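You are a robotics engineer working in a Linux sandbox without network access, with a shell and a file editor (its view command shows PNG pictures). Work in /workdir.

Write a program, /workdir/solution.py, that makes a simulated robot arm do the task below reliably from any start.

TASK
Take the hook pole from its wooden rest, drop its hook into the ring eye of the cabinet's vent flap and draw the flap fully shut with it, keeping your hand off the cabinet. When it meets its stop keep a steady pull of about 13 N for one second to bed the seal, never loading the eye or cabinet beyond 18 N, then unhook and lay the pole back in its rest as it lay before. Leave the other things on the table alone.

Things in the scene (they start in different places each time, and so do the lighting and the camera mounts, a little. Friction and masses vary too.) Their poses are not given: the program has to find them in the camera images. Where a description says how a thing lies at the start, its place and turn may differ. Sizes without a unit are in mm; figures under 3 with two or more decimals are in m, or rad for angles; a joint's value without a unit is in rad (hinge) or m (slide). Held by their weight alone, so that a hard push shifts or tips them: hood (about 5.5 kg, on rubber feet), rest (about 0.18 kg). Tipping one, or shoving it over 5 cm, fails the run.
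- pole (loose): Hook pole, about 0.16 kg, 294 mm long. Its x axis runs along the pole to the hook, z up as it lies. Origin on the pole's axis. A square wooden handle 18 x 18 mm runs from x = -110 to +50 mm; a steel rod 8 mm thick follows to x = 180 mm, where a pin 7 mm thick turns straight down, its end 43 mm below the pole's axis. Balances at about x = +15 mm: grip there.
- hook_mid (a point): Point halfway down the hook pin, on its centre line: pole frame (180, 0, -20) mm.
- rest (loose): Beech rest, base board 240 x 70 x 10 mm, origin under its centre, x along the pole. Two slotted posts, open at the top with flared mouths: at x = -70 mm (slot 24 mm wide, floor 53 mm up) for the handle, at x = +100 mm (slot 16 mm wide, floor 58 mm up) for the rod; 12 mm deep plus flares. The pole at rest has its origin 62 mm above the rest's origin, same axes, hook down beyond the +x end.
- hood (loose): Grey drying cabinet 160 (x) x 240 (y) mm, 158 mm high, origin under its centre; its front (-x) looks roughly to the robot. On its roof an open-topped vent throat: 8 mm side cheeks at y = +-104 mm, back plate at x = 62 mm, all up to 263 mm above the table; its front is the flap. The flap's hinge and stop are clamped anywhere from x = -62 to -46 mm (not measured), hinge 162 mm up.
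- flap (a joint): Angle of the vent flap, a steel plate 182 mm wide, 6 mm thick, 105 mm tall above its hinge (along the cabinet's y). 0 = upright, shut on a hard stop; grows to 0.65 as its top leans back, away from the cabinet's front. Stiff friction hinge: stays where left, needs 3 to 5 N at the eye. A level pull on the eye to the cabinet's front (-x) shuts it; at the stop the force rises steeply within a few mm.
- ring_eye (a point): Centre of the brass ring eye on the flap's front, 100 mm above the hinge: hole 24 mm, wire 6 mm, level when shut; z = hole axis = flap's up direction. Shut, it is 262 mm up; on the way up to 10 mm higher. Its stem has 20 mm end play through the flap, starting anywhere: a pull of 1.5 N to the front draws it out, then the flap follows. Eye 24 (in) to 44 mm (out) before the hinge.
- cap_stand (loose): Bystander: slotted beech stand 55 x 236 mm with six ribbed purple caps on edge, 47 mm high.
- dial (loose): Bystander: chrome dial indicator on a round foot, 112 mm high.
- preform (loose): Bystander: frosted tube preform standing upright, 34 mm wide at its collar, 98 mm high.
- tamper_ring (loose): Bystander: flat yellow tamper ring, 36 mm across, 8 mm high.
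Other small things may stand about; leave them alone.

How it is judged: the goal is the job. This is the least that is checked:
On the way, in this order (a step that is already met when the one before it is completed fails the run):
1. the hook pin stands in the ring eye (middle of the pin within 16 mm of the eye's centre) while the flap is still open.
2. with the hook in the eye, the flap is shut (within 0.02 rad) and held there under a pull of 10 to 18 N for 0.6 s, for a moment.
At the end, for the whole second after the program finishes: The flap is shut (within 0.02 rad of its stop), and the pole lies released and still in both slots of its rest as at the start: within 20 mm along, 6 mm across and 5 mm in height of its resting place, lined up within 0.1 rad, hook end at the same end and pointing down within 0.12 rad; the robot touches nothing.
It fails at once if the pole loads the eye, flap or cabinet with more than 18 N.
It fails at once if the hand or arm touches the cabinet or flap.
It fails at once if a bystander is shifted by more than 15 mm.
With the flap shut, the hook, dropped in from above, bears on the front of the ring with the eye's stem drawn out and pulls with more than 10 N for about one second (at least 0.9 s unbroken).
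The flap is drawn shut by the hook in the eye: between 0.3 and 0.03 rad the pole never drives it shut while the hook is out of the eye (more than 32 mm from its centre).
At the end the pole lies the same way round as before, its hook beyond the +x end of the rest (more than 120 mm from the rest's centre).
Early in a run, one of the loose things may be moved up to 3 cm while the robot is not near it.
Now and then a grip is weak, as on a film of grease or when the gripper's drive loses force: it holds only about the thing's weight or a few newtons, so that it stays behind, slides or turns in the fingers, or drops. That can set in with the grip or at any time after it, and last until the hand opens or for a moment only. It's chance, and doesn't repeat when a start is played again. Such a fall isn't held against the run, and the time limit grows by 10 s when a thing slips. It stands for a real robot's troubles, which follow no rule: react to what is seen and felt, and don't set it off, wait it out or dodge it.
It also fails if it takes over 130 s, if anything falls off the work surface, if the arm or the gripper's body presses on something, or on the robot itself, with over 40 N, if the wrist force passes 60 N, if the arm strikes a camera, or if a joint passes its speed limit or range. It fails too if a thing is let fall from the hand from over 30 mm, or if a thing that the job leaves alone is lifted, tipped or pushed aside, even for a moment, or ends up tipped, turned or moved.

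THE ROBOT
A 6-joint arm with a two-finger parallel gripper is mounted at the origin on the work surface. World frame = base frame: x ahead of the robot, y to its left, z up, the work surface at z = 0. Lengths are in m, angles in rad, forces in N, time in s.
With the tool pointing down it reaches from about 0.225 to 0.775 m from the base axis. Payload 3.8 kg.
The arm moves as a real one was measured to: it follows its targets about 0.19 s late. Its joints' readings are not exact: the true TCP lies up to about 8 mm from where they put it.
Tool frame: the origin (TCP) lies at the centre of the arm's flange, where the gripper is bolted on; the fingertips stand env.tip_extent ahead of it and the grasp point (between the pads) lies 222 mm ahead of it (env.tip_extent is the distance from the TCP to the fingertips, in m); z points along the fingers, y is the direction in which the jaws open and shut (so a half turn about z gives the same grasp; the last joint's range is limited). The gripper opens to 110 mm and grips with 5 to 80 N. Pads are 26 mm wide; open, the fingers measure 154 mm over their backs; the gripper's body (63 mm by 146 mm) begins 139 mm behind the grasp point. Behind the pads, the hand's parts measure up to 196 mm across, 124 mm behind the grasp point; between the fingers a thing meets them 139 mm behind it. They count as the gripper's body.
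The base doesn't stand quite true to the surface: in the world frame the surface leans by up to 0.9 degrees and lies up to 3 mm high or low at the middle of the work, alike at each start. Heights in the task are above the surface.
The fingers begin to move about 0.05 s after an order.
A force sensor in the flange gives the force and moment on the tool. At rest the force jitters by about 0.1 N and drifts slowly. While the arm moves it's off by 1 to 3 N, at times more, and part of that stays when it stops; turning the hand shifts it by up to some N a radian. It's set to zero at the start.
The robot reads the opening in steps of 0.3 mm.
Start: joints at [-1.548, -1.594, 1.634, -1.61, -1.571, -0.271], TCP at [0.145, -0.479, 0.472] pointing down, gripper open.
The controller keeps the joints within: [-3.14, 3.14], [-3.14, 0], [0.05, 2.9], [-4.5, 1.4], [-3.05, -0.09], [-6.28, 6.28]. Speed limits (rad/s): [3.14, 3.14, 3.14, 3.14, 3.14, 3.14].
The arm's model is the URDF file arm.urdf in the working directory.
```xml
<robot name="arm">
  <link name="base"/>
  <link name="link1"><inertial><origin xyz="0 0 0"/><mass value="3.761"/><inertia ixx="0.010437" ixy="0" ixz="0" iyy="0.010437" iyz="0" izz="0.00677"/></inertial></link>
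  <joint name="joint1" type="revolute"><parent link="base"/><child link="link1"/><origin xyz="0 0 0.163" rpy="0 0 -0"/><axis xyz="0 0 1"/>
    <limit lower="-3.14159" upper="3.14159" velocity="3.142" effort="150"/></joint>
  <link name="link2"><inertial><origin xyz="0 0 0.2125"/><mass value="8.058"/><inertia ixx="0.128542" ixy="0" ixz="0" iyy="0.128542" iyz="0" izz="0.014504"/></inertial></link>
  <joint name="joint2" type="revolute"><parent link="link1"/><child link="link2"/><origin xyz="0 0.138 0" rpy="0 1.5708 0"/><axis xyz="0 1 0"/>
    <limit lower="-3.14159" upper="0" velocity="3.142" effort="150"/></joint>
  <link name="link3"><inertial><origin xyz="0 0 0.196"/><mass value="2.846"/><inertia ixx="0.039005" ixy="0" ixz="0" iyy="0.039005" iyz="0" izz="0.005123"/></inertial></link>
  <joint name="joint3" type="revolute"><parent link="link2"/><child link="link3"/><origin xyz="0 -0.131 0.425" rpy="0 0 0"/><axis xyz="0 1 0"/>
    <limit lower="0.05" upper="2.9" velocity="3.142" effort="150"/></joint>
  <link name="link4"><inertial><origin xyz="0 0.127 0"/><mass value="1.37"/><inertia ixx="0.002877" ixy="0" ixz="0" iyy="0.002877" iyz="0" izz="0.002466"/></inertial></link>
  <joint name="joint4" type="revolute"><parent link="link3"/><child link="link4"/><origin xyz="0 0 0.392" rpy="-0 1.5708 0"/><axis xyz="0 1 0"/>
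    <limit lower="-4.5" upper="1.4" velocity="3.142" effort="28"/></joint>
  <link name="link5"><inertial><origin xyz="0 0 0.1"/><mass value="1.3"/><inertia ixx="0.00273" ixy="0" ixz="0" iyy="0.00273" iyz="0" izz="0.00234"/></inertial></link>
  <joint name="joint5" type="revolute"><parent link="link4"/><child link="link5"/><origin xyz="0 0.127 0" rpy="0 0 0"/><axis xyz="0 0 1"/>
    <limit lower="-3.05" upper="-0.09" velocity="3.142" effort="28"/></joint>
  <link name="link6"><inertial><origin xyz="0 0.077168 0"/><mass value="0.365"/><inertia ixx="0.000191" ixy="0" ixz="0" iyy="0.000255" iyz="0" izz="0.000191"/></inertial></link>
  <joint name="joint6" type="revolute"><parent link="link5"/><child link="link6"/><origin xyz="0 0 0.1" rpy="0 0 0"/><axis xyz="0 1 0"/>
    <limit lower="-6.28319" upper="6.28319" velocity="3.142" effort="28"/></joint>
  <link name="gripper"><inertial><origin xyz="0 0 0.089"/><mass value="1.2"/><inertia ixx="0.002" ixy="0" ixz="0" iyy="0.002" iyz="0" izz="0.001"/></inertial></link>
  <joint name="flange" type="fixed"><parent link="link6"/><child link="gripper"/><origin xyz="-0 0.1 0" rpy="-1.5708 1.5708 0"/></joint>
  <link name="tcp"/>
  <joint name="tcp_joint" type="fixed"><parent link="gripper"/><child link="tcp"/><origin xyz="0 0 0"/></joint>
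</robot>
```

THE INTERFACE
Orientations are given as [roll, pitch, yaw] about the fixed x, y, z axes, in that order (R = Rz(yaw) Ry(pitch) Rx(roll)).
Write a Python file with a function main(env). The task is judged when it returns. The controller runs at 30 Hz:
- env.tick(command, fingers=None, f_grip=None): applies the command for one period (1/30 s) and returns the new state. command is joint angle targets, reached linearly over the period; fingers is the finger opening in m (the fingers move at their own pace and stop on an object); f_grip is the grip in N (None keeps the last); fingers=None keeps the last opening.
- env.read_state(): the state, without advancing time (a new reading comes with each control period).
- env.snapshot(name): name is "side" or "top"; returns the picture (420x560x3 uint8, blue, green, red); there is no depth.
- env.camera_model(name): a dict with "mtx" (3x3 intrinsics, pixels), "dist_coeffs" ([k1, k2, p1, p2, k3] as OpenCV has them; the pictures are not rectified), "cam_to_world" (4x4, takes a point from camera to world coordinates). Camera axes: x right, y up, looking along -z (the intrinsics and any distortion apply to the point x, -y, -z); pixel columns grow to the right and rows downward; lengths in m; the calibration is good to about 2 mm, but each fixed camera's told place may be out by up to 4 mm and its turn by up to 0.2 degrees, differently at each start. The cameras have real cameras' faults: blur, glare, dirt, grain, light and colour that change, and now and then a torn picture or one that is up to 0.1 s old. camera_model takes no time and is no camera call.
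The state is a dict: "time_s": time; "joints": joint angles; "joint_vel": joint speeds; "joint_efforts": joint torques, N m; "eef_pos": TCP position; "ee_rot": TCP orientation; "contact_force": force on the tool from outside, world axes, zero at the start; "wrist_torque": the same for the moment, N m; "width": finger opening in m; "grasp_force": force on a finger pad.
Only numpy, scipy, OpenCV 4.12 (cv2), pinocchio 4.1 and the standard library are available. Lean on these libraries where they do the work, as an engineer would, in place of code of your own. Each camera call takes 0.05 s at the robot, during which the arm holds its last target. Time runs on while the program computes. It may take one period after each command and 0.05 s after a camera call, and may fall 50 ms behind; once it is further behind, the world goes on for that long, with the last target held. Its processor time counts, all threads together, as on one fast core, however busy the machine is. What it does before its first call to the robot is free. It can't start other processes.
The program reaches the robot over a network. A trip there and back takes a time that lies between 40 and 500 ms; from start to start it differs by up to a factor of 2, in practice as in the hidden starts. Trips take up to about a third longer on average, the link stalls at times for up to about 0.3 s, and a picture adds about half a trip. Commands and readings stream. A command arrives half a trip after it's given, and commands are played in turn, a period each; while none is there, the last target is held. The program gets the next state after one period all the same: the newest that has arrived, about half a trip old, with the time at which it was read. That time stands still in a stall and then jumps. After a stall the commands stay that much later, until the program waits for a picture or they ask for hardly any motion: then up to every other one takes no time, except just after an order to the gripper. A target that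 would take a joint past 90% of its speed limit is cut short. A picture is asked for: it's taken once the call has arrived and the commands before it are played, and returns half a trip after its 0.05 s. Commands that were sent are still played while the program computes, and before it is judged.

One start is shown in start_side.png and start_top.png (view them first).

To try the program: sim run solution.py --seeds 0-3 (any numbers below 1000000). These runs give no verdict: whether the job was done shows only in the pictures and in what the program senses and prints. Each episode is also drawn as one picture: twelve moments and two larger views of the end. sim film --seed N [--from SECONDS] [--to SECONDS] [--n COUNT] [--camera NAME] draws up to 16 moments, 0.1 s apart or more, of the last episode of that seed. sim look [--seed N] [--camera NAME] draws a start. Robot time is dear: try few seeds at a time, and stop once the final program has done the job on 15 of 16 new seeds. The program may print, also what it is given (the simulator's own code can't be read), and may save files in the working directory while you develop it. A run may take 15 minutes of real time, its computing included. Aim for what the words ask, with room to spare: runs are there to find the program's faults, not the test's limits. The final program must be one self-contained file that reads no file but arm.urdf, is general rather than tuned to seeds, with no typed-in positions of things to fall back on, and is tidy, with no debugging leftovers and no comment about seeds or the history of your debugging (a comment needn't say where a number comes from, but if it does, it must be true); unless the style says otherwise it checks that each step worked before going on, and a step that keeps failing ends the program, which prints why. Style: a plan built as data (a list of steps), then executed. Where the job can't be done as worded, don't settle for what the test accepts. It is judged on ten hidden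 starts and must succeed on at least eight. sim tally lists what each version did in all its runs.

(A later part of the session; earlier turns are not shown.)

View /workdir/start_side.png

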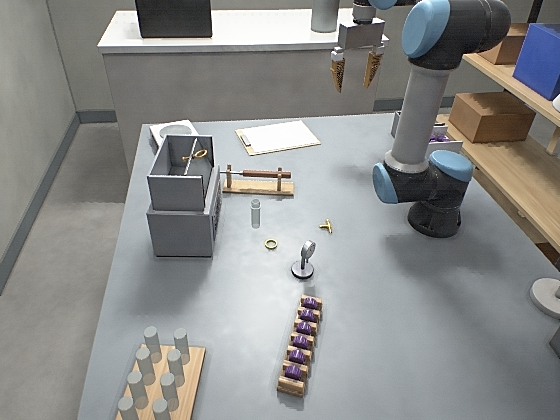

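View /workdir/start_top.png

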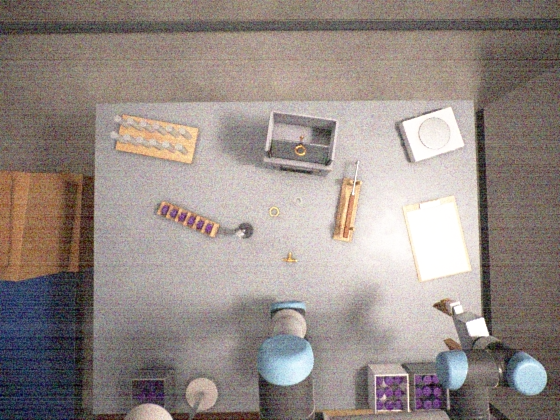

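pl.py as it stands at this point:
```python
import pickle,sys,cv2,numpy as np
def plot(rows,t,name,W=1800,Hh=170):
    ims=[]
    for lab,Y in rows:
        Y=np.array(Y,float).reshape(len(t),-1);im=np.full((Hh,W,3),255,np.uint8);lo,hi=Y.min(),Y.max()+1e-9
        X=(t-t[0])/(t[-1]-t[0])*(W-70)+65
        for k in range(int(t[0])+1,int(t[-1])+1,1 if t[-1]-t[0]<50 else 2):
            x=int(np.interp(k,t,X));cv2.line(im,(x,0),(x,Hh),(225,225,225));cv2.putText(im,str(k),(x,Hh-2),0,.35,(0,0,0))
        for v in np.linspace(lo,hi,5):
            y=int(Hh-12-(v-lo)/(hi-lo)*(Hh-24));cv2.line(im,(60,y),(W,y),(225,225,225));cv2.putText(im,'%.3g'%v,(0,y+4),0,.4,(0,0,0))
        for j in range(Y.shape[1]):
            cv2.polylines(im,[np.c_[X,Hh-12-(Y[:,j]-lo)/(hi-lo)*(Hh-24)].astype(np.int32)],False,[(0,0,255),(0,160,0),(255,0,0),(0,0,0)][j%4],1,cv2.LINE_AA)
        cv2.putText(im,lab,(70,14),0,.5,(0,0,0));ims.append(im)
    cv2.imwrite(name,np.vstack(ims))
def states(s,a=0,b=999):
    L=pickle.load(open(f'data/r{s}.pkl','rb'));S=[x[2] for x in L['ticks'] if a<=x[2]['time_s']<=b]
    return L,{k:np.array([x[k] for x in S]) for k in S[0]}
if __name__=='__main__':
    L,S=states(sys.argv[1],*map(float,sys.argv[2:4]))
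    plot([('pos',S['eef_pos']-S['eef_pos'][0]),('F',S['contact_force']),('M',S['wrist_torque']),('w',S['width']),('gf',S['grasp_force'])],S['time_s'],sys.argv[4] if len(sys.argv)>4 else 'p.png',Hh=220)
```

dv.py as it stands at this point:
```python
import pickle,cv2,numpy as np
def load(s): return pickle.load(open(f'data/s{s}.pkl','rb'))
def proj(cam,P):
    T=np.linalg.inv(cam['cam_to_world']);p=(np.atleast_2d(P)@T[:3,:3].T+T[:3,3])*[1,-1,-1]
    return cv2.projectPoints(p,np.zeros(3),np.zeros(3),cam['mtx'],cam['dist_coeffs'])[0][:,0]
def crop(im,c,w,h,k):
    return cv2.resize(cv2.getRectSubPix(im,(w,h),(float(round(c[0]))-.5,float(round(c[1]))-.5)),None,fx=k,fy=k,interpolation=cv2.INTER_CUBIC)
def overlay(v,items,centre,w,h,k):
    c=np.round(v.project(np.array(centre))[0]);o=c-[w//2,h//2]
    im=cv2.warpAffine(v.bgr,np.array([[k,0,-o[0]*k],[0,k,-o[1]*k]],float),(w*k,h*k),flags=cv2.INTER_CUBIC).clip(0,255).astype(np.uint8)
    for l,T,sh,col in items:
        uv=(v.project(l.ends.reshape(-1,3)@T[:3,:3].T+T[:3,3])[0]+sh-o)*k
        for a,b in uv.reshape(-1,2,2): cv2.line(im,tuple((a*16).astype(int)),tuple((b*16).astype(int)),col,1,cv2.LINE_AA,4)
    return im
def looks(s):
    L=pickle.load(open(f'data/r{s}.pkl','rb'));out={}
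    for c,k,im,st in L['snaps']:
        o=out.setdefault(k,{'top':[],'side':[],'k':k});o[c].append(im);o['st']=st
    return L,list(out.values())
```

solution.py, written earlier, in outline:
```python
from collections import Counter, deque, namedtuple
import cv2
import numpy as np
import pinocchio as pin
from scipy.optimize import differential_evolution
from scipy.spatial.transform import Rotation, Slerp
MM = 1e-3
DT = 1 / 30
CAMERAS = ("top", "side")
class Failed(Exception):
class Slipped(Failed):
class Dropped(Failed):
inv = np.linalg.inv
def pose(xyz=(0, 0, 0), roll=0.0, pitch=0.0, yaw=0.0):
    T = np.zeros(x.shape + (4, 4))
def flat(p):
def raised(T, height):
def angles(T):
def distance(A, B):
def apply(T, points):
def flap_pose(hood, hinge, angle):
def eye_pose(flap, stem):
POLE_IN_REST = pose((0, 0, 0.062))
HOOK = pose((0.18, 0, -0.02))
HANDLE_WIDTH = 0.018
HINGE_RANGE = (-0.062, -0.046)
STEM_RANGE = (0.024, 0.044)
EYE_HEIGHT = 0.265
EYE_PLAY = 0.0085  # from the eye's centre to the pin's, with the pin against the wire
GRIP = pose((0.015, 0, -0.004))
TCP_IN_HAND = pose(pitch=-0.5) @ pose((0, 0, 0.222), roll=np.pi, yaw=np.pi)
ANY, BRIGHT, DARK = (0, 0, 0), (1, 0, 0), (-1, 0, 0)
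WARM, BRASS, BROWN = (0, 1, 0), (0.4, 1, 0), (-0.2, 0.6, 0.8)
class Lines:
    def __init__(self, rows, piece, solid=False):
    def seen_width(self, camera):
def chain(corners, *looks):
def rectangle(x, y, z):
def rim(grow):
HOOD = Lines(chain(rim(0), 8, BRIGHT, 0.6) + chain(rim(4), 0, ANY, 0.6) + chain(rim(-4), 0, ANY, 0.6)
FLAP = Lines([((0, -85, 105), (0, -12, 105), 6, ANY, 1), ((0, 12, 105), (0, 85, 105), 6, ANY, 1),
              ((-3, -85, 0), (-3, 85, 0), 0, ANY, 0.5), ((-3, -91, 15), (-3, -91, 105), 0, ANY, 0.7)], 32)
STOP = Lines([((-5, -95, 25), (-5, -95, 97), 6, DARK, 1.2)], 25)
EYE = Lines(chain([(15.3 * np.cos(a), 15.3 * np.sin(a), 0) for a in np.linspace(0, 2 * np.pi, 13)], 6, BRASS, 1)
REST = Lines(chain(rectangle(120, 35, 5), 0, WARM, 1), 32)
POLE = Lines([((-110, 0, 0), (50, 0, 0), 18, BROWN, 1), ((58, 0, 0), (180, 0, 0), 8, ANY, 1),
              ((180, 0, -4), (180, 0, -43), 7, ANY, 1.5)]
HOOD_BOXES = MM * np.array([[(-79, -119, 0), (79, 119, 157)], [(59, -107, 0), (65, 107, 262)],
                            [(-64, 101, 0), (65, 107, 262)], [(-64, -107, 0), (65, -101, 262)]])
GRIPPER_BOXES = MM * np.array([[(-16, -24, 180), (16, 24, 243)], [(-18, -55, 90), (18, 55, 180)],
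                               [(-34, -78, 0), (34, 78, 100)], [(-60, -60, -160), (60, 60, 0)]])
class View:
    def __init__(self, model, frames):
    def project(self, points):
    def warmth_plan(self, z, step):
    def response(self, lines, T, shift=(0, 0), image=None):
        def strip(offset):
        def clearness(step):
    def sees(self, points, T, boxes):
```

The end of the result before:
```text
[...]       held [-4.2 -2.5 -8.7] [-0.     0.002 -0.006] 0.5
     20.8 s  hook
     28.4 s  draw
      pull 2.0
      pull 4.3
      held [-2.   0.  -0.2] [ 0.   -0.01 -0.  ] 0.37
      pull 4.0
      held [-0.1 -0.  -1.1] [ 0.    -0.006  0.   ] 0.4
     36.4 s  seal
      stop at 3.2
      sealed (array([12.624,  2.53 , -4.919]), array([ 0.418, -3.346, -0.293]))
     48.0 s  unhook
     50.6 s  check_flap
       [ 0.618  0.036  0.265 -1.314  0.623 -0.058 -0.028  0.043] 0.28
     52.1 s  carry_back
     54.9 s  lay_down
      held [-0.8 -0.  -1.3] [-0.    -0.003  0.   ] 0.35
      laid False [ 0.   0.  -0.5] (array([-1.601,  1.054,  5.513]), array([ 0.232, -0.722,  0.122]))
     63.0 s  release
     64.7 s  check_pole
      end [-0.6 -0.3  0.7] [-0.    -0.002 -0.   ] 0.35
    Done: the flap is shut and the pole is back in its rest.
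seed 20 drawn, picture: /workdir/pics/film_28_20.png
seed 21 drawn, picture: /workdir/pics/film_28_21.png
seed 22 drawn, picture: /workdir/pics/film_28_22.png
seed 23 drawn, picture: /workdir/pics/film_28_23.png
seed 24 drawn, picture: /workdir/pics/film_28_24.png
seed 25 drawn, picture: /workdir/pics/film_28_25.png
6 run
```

```bash
cd /workdir; python3 pl.py 24 24 60 p.png; python3 pl.py 21 30 68 p2.png
cat > t7.py <<'E'
from dv import *; from solution import *; import sys
rows=[]
for a in sys.argv[1:]:
    s,k=map(int,a.split(':'))
    L,K=looks(s);N={k:a for k,a in L['notes'] if a[0]=='held'}
    V={c:View(L['cam'][c],K[k][c] or K[0][c]) for c in CAMERAS}
    _,T,sh=N[K[k]['k']+1];sh={'top':0,'side':sh}
    rows.append(np.hstack([overlay(V[c],[(POLE,T,sh[c],(0,255,0))],apply(T,[.1 if c=='top' else .05,0,-.01]),w,80,5) for c,w in zip(CAMERAS,(50,140))]))
if len(rows)%2: rows.append(rows[0]*0)
cv2.imwrite('z.png',np.vstack([np.hstack(rows[i:i+2]) for i in range(0,len(rows),2)]))
E
python3 t7.py 21:2 21:3 21:4 21:5 22:2 22:7 20:2 20:7
```

View /workdir/p.png

View /workdir/z.png

View /workdir/pics/film_28_24.png

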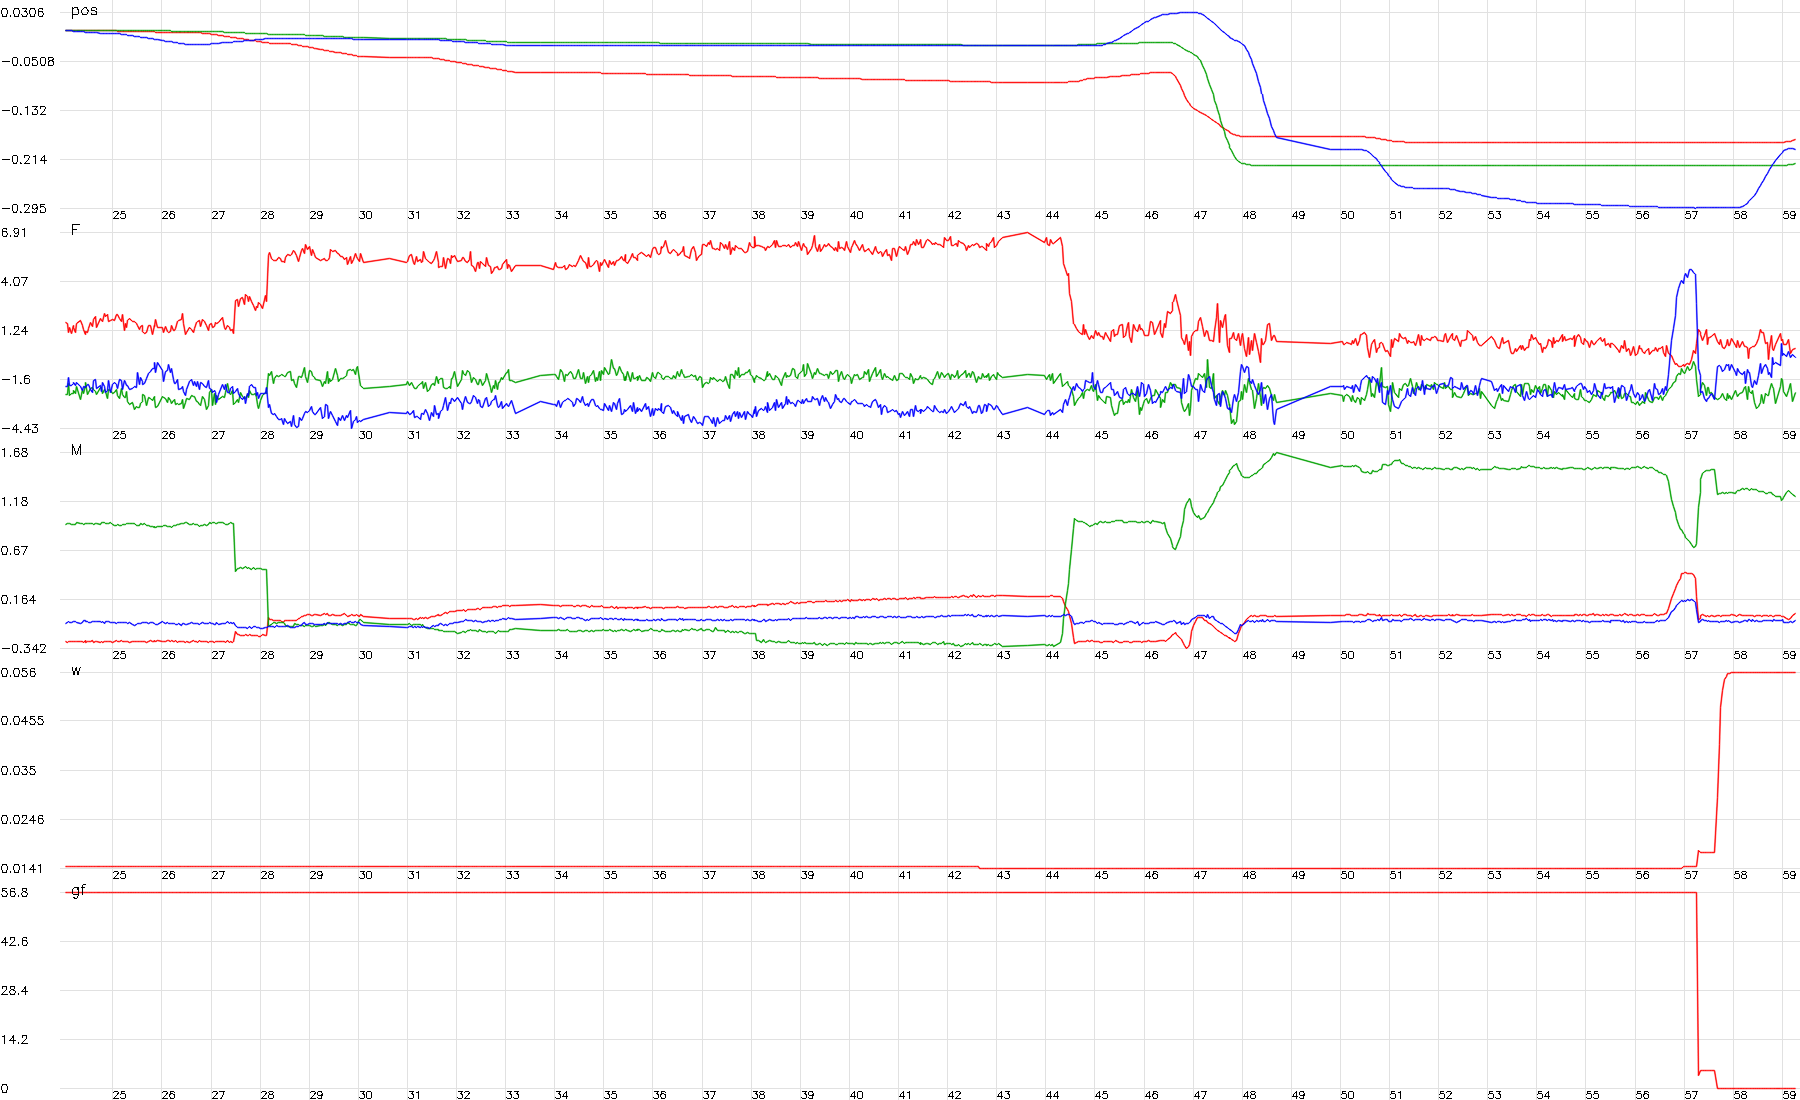

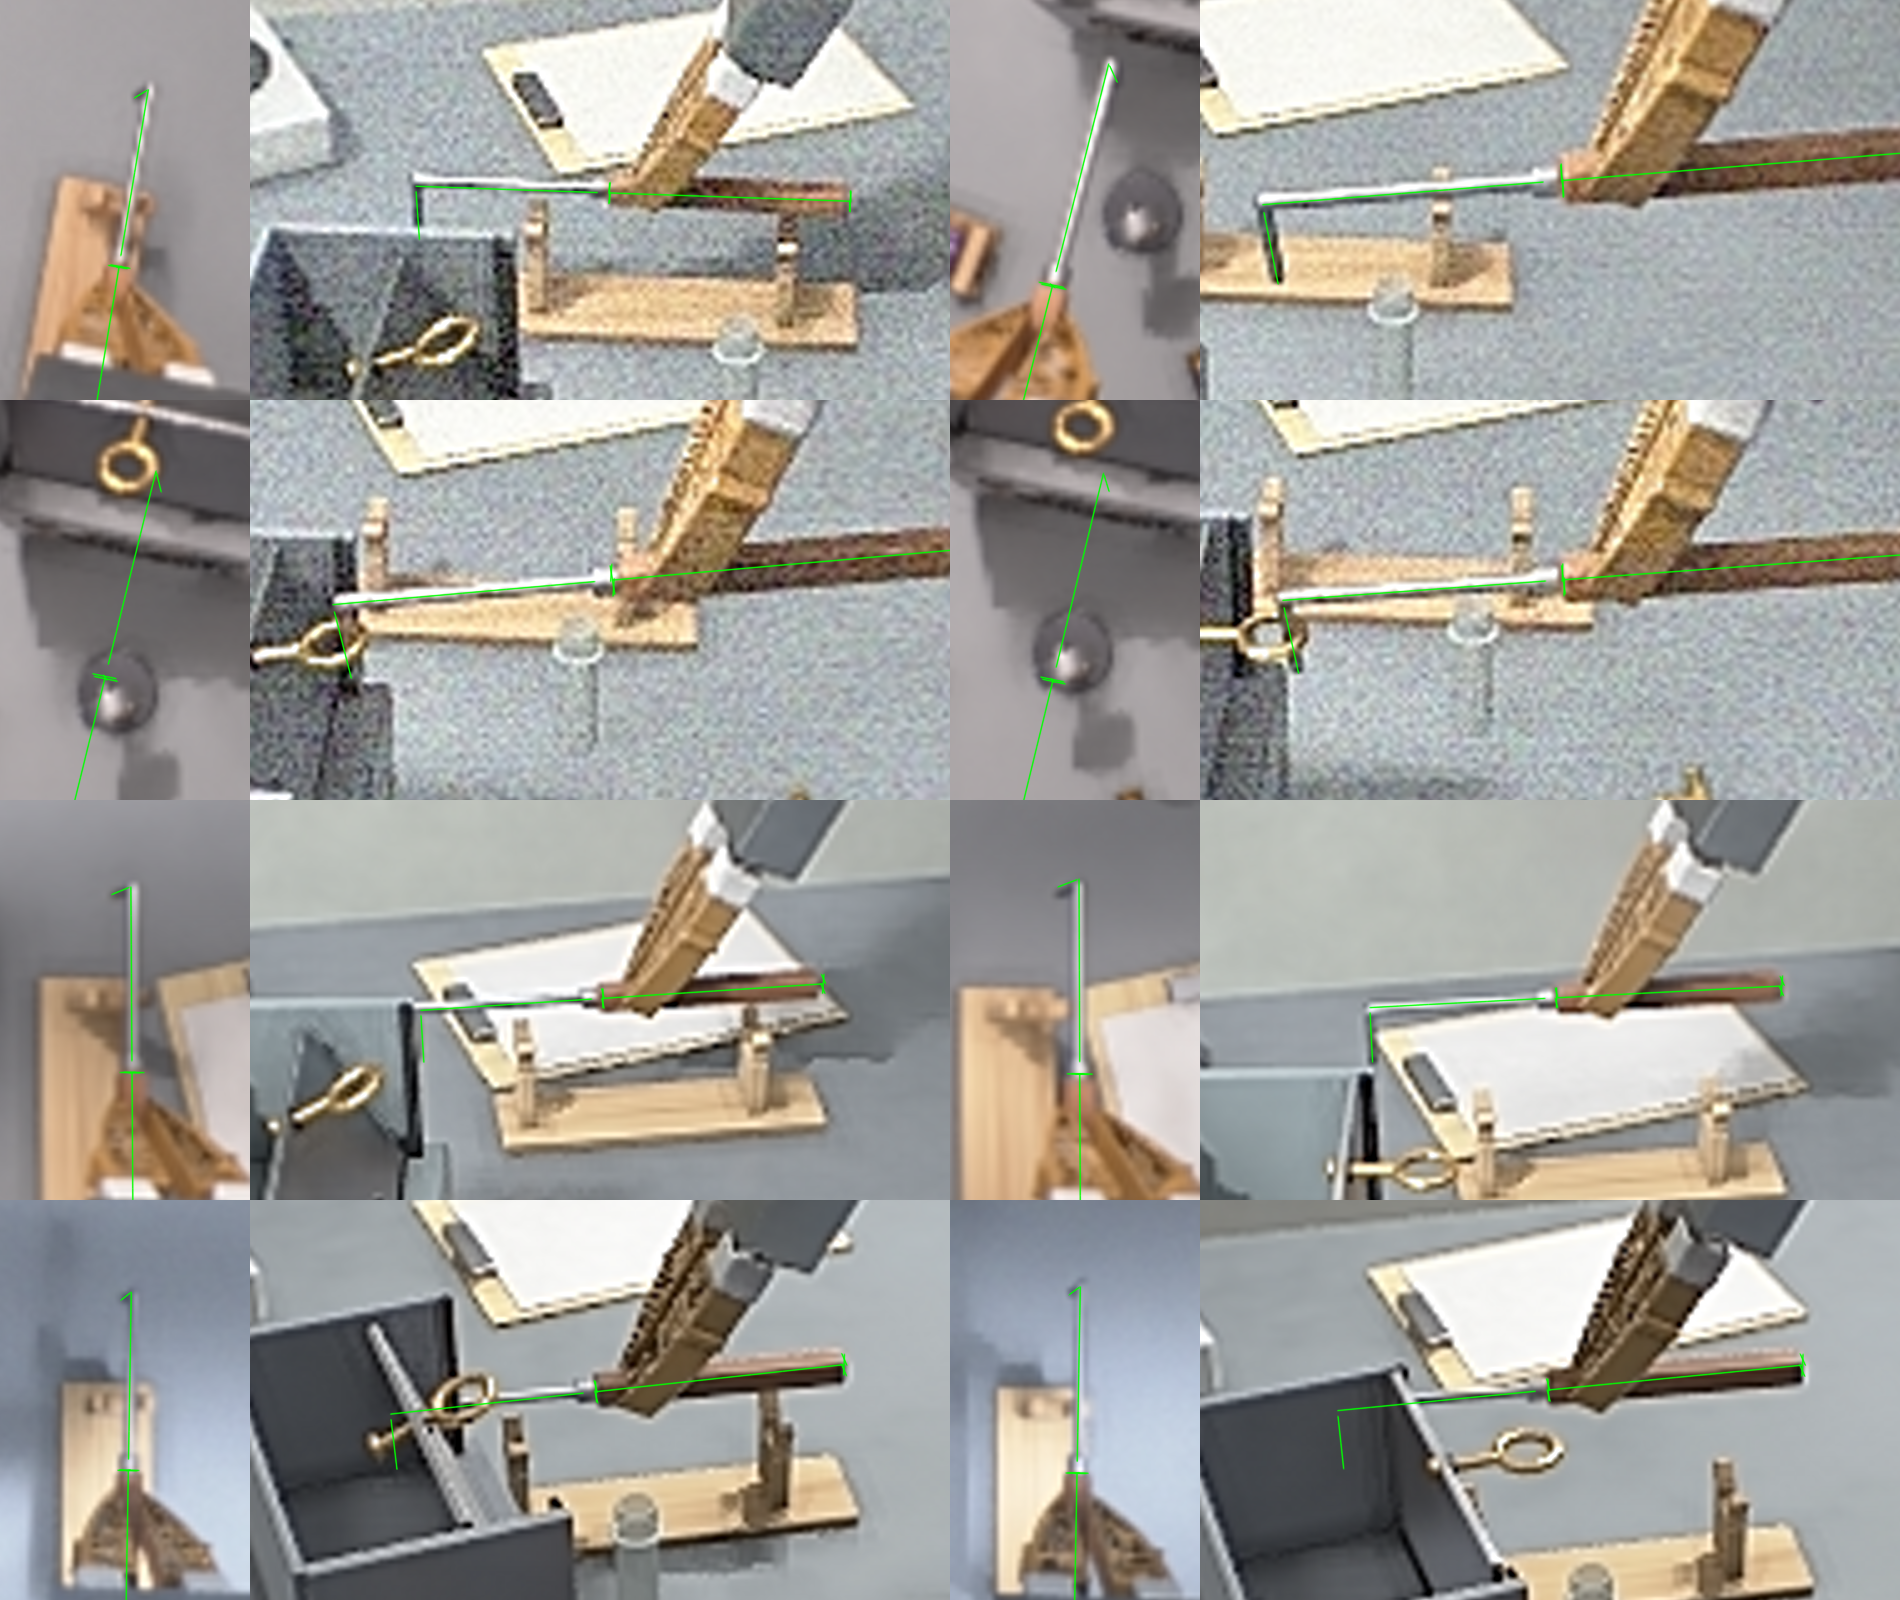

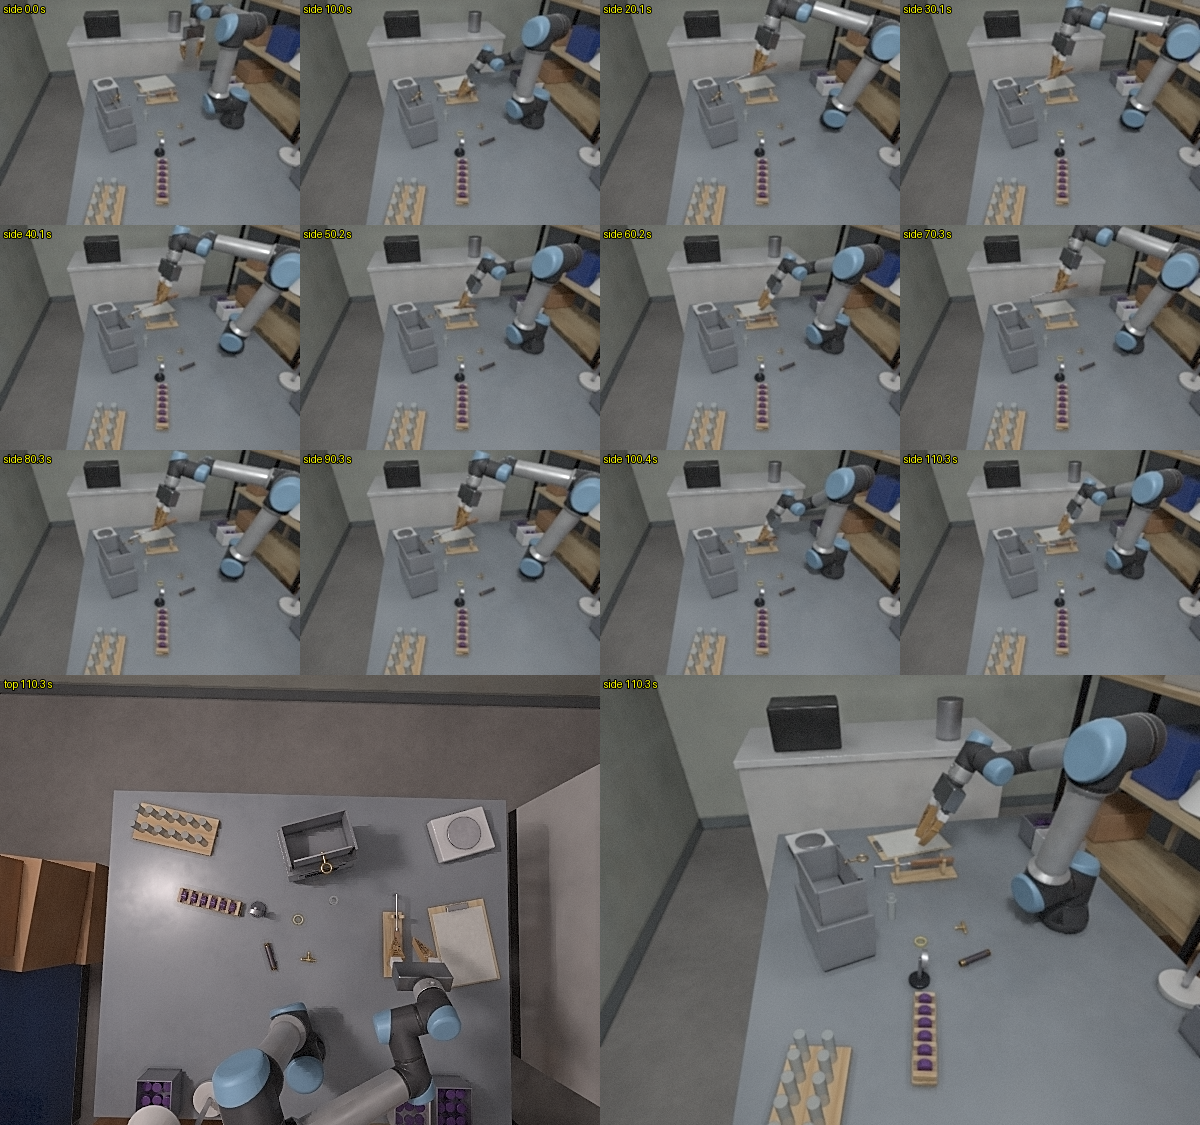

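```bash
cd /workdir; cat > t8.py <<'E'
from dv import *; from solution import *; import sys
from pl import states
class Env:
    def read_state(s): return {'joints':np.zeros(6)}
A=Arm(Env());rows=[]
F=Lines(chain([(13,9,180),(13,9,241),(-13,9,241),(-13,9,180)],0,ANY,1),100)
for s in (20,21,22,23,24,25):
    L,K=looks(s);N={k:a for k,a in L['notes'] if a[0]=='held'};k=K[2]
    _,S=states(s);g=S['grasp_force']>30;print(s,np.unique(S['grasp_force'][g].round())[-3:],np.unique(S['width'][g].round(4)))
    V=View(L['cam']['side'],k['side']);_,T,sh=N[k['k']+1];hand=A.hand_at(L['ticks'][k['k']][0])
    rows.append(overlay(V,[(POLE,T,sh,(0,255,0)),(F,T@GRIP@TCP_IN_HAND,sh,(255,0,0))],apply(T,[.015,0,.01]),50,50,12))
cv2.imwrite('z.png',np.vstack([np.hstack(rows[:3]),np.hstack(rows[3:])]))
_,S=states(24,66,100);print(S['grasp_force'][::200],S['width'][::200])
E
python3 t8.py
```

View /workdir/z.png

```text
20 [68. 70. 73.] [0.0138 0.0147 0.0156]
21 [52. 70.] [0.0135 0.0138 0.0144 0.0156]
22 [70.] [0.0156]
23 [70.] [0.0156]
24 [57. 61. 70.] [0.0138 0.0141 0.0144 0.0156]
25 [70. 73.] [0.0156]
[69.97377039 69.97376932 69.97378791 69.97597677 69.97578614] [0.01377 0.01377 0.01377 0.01377 0.01377]
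```

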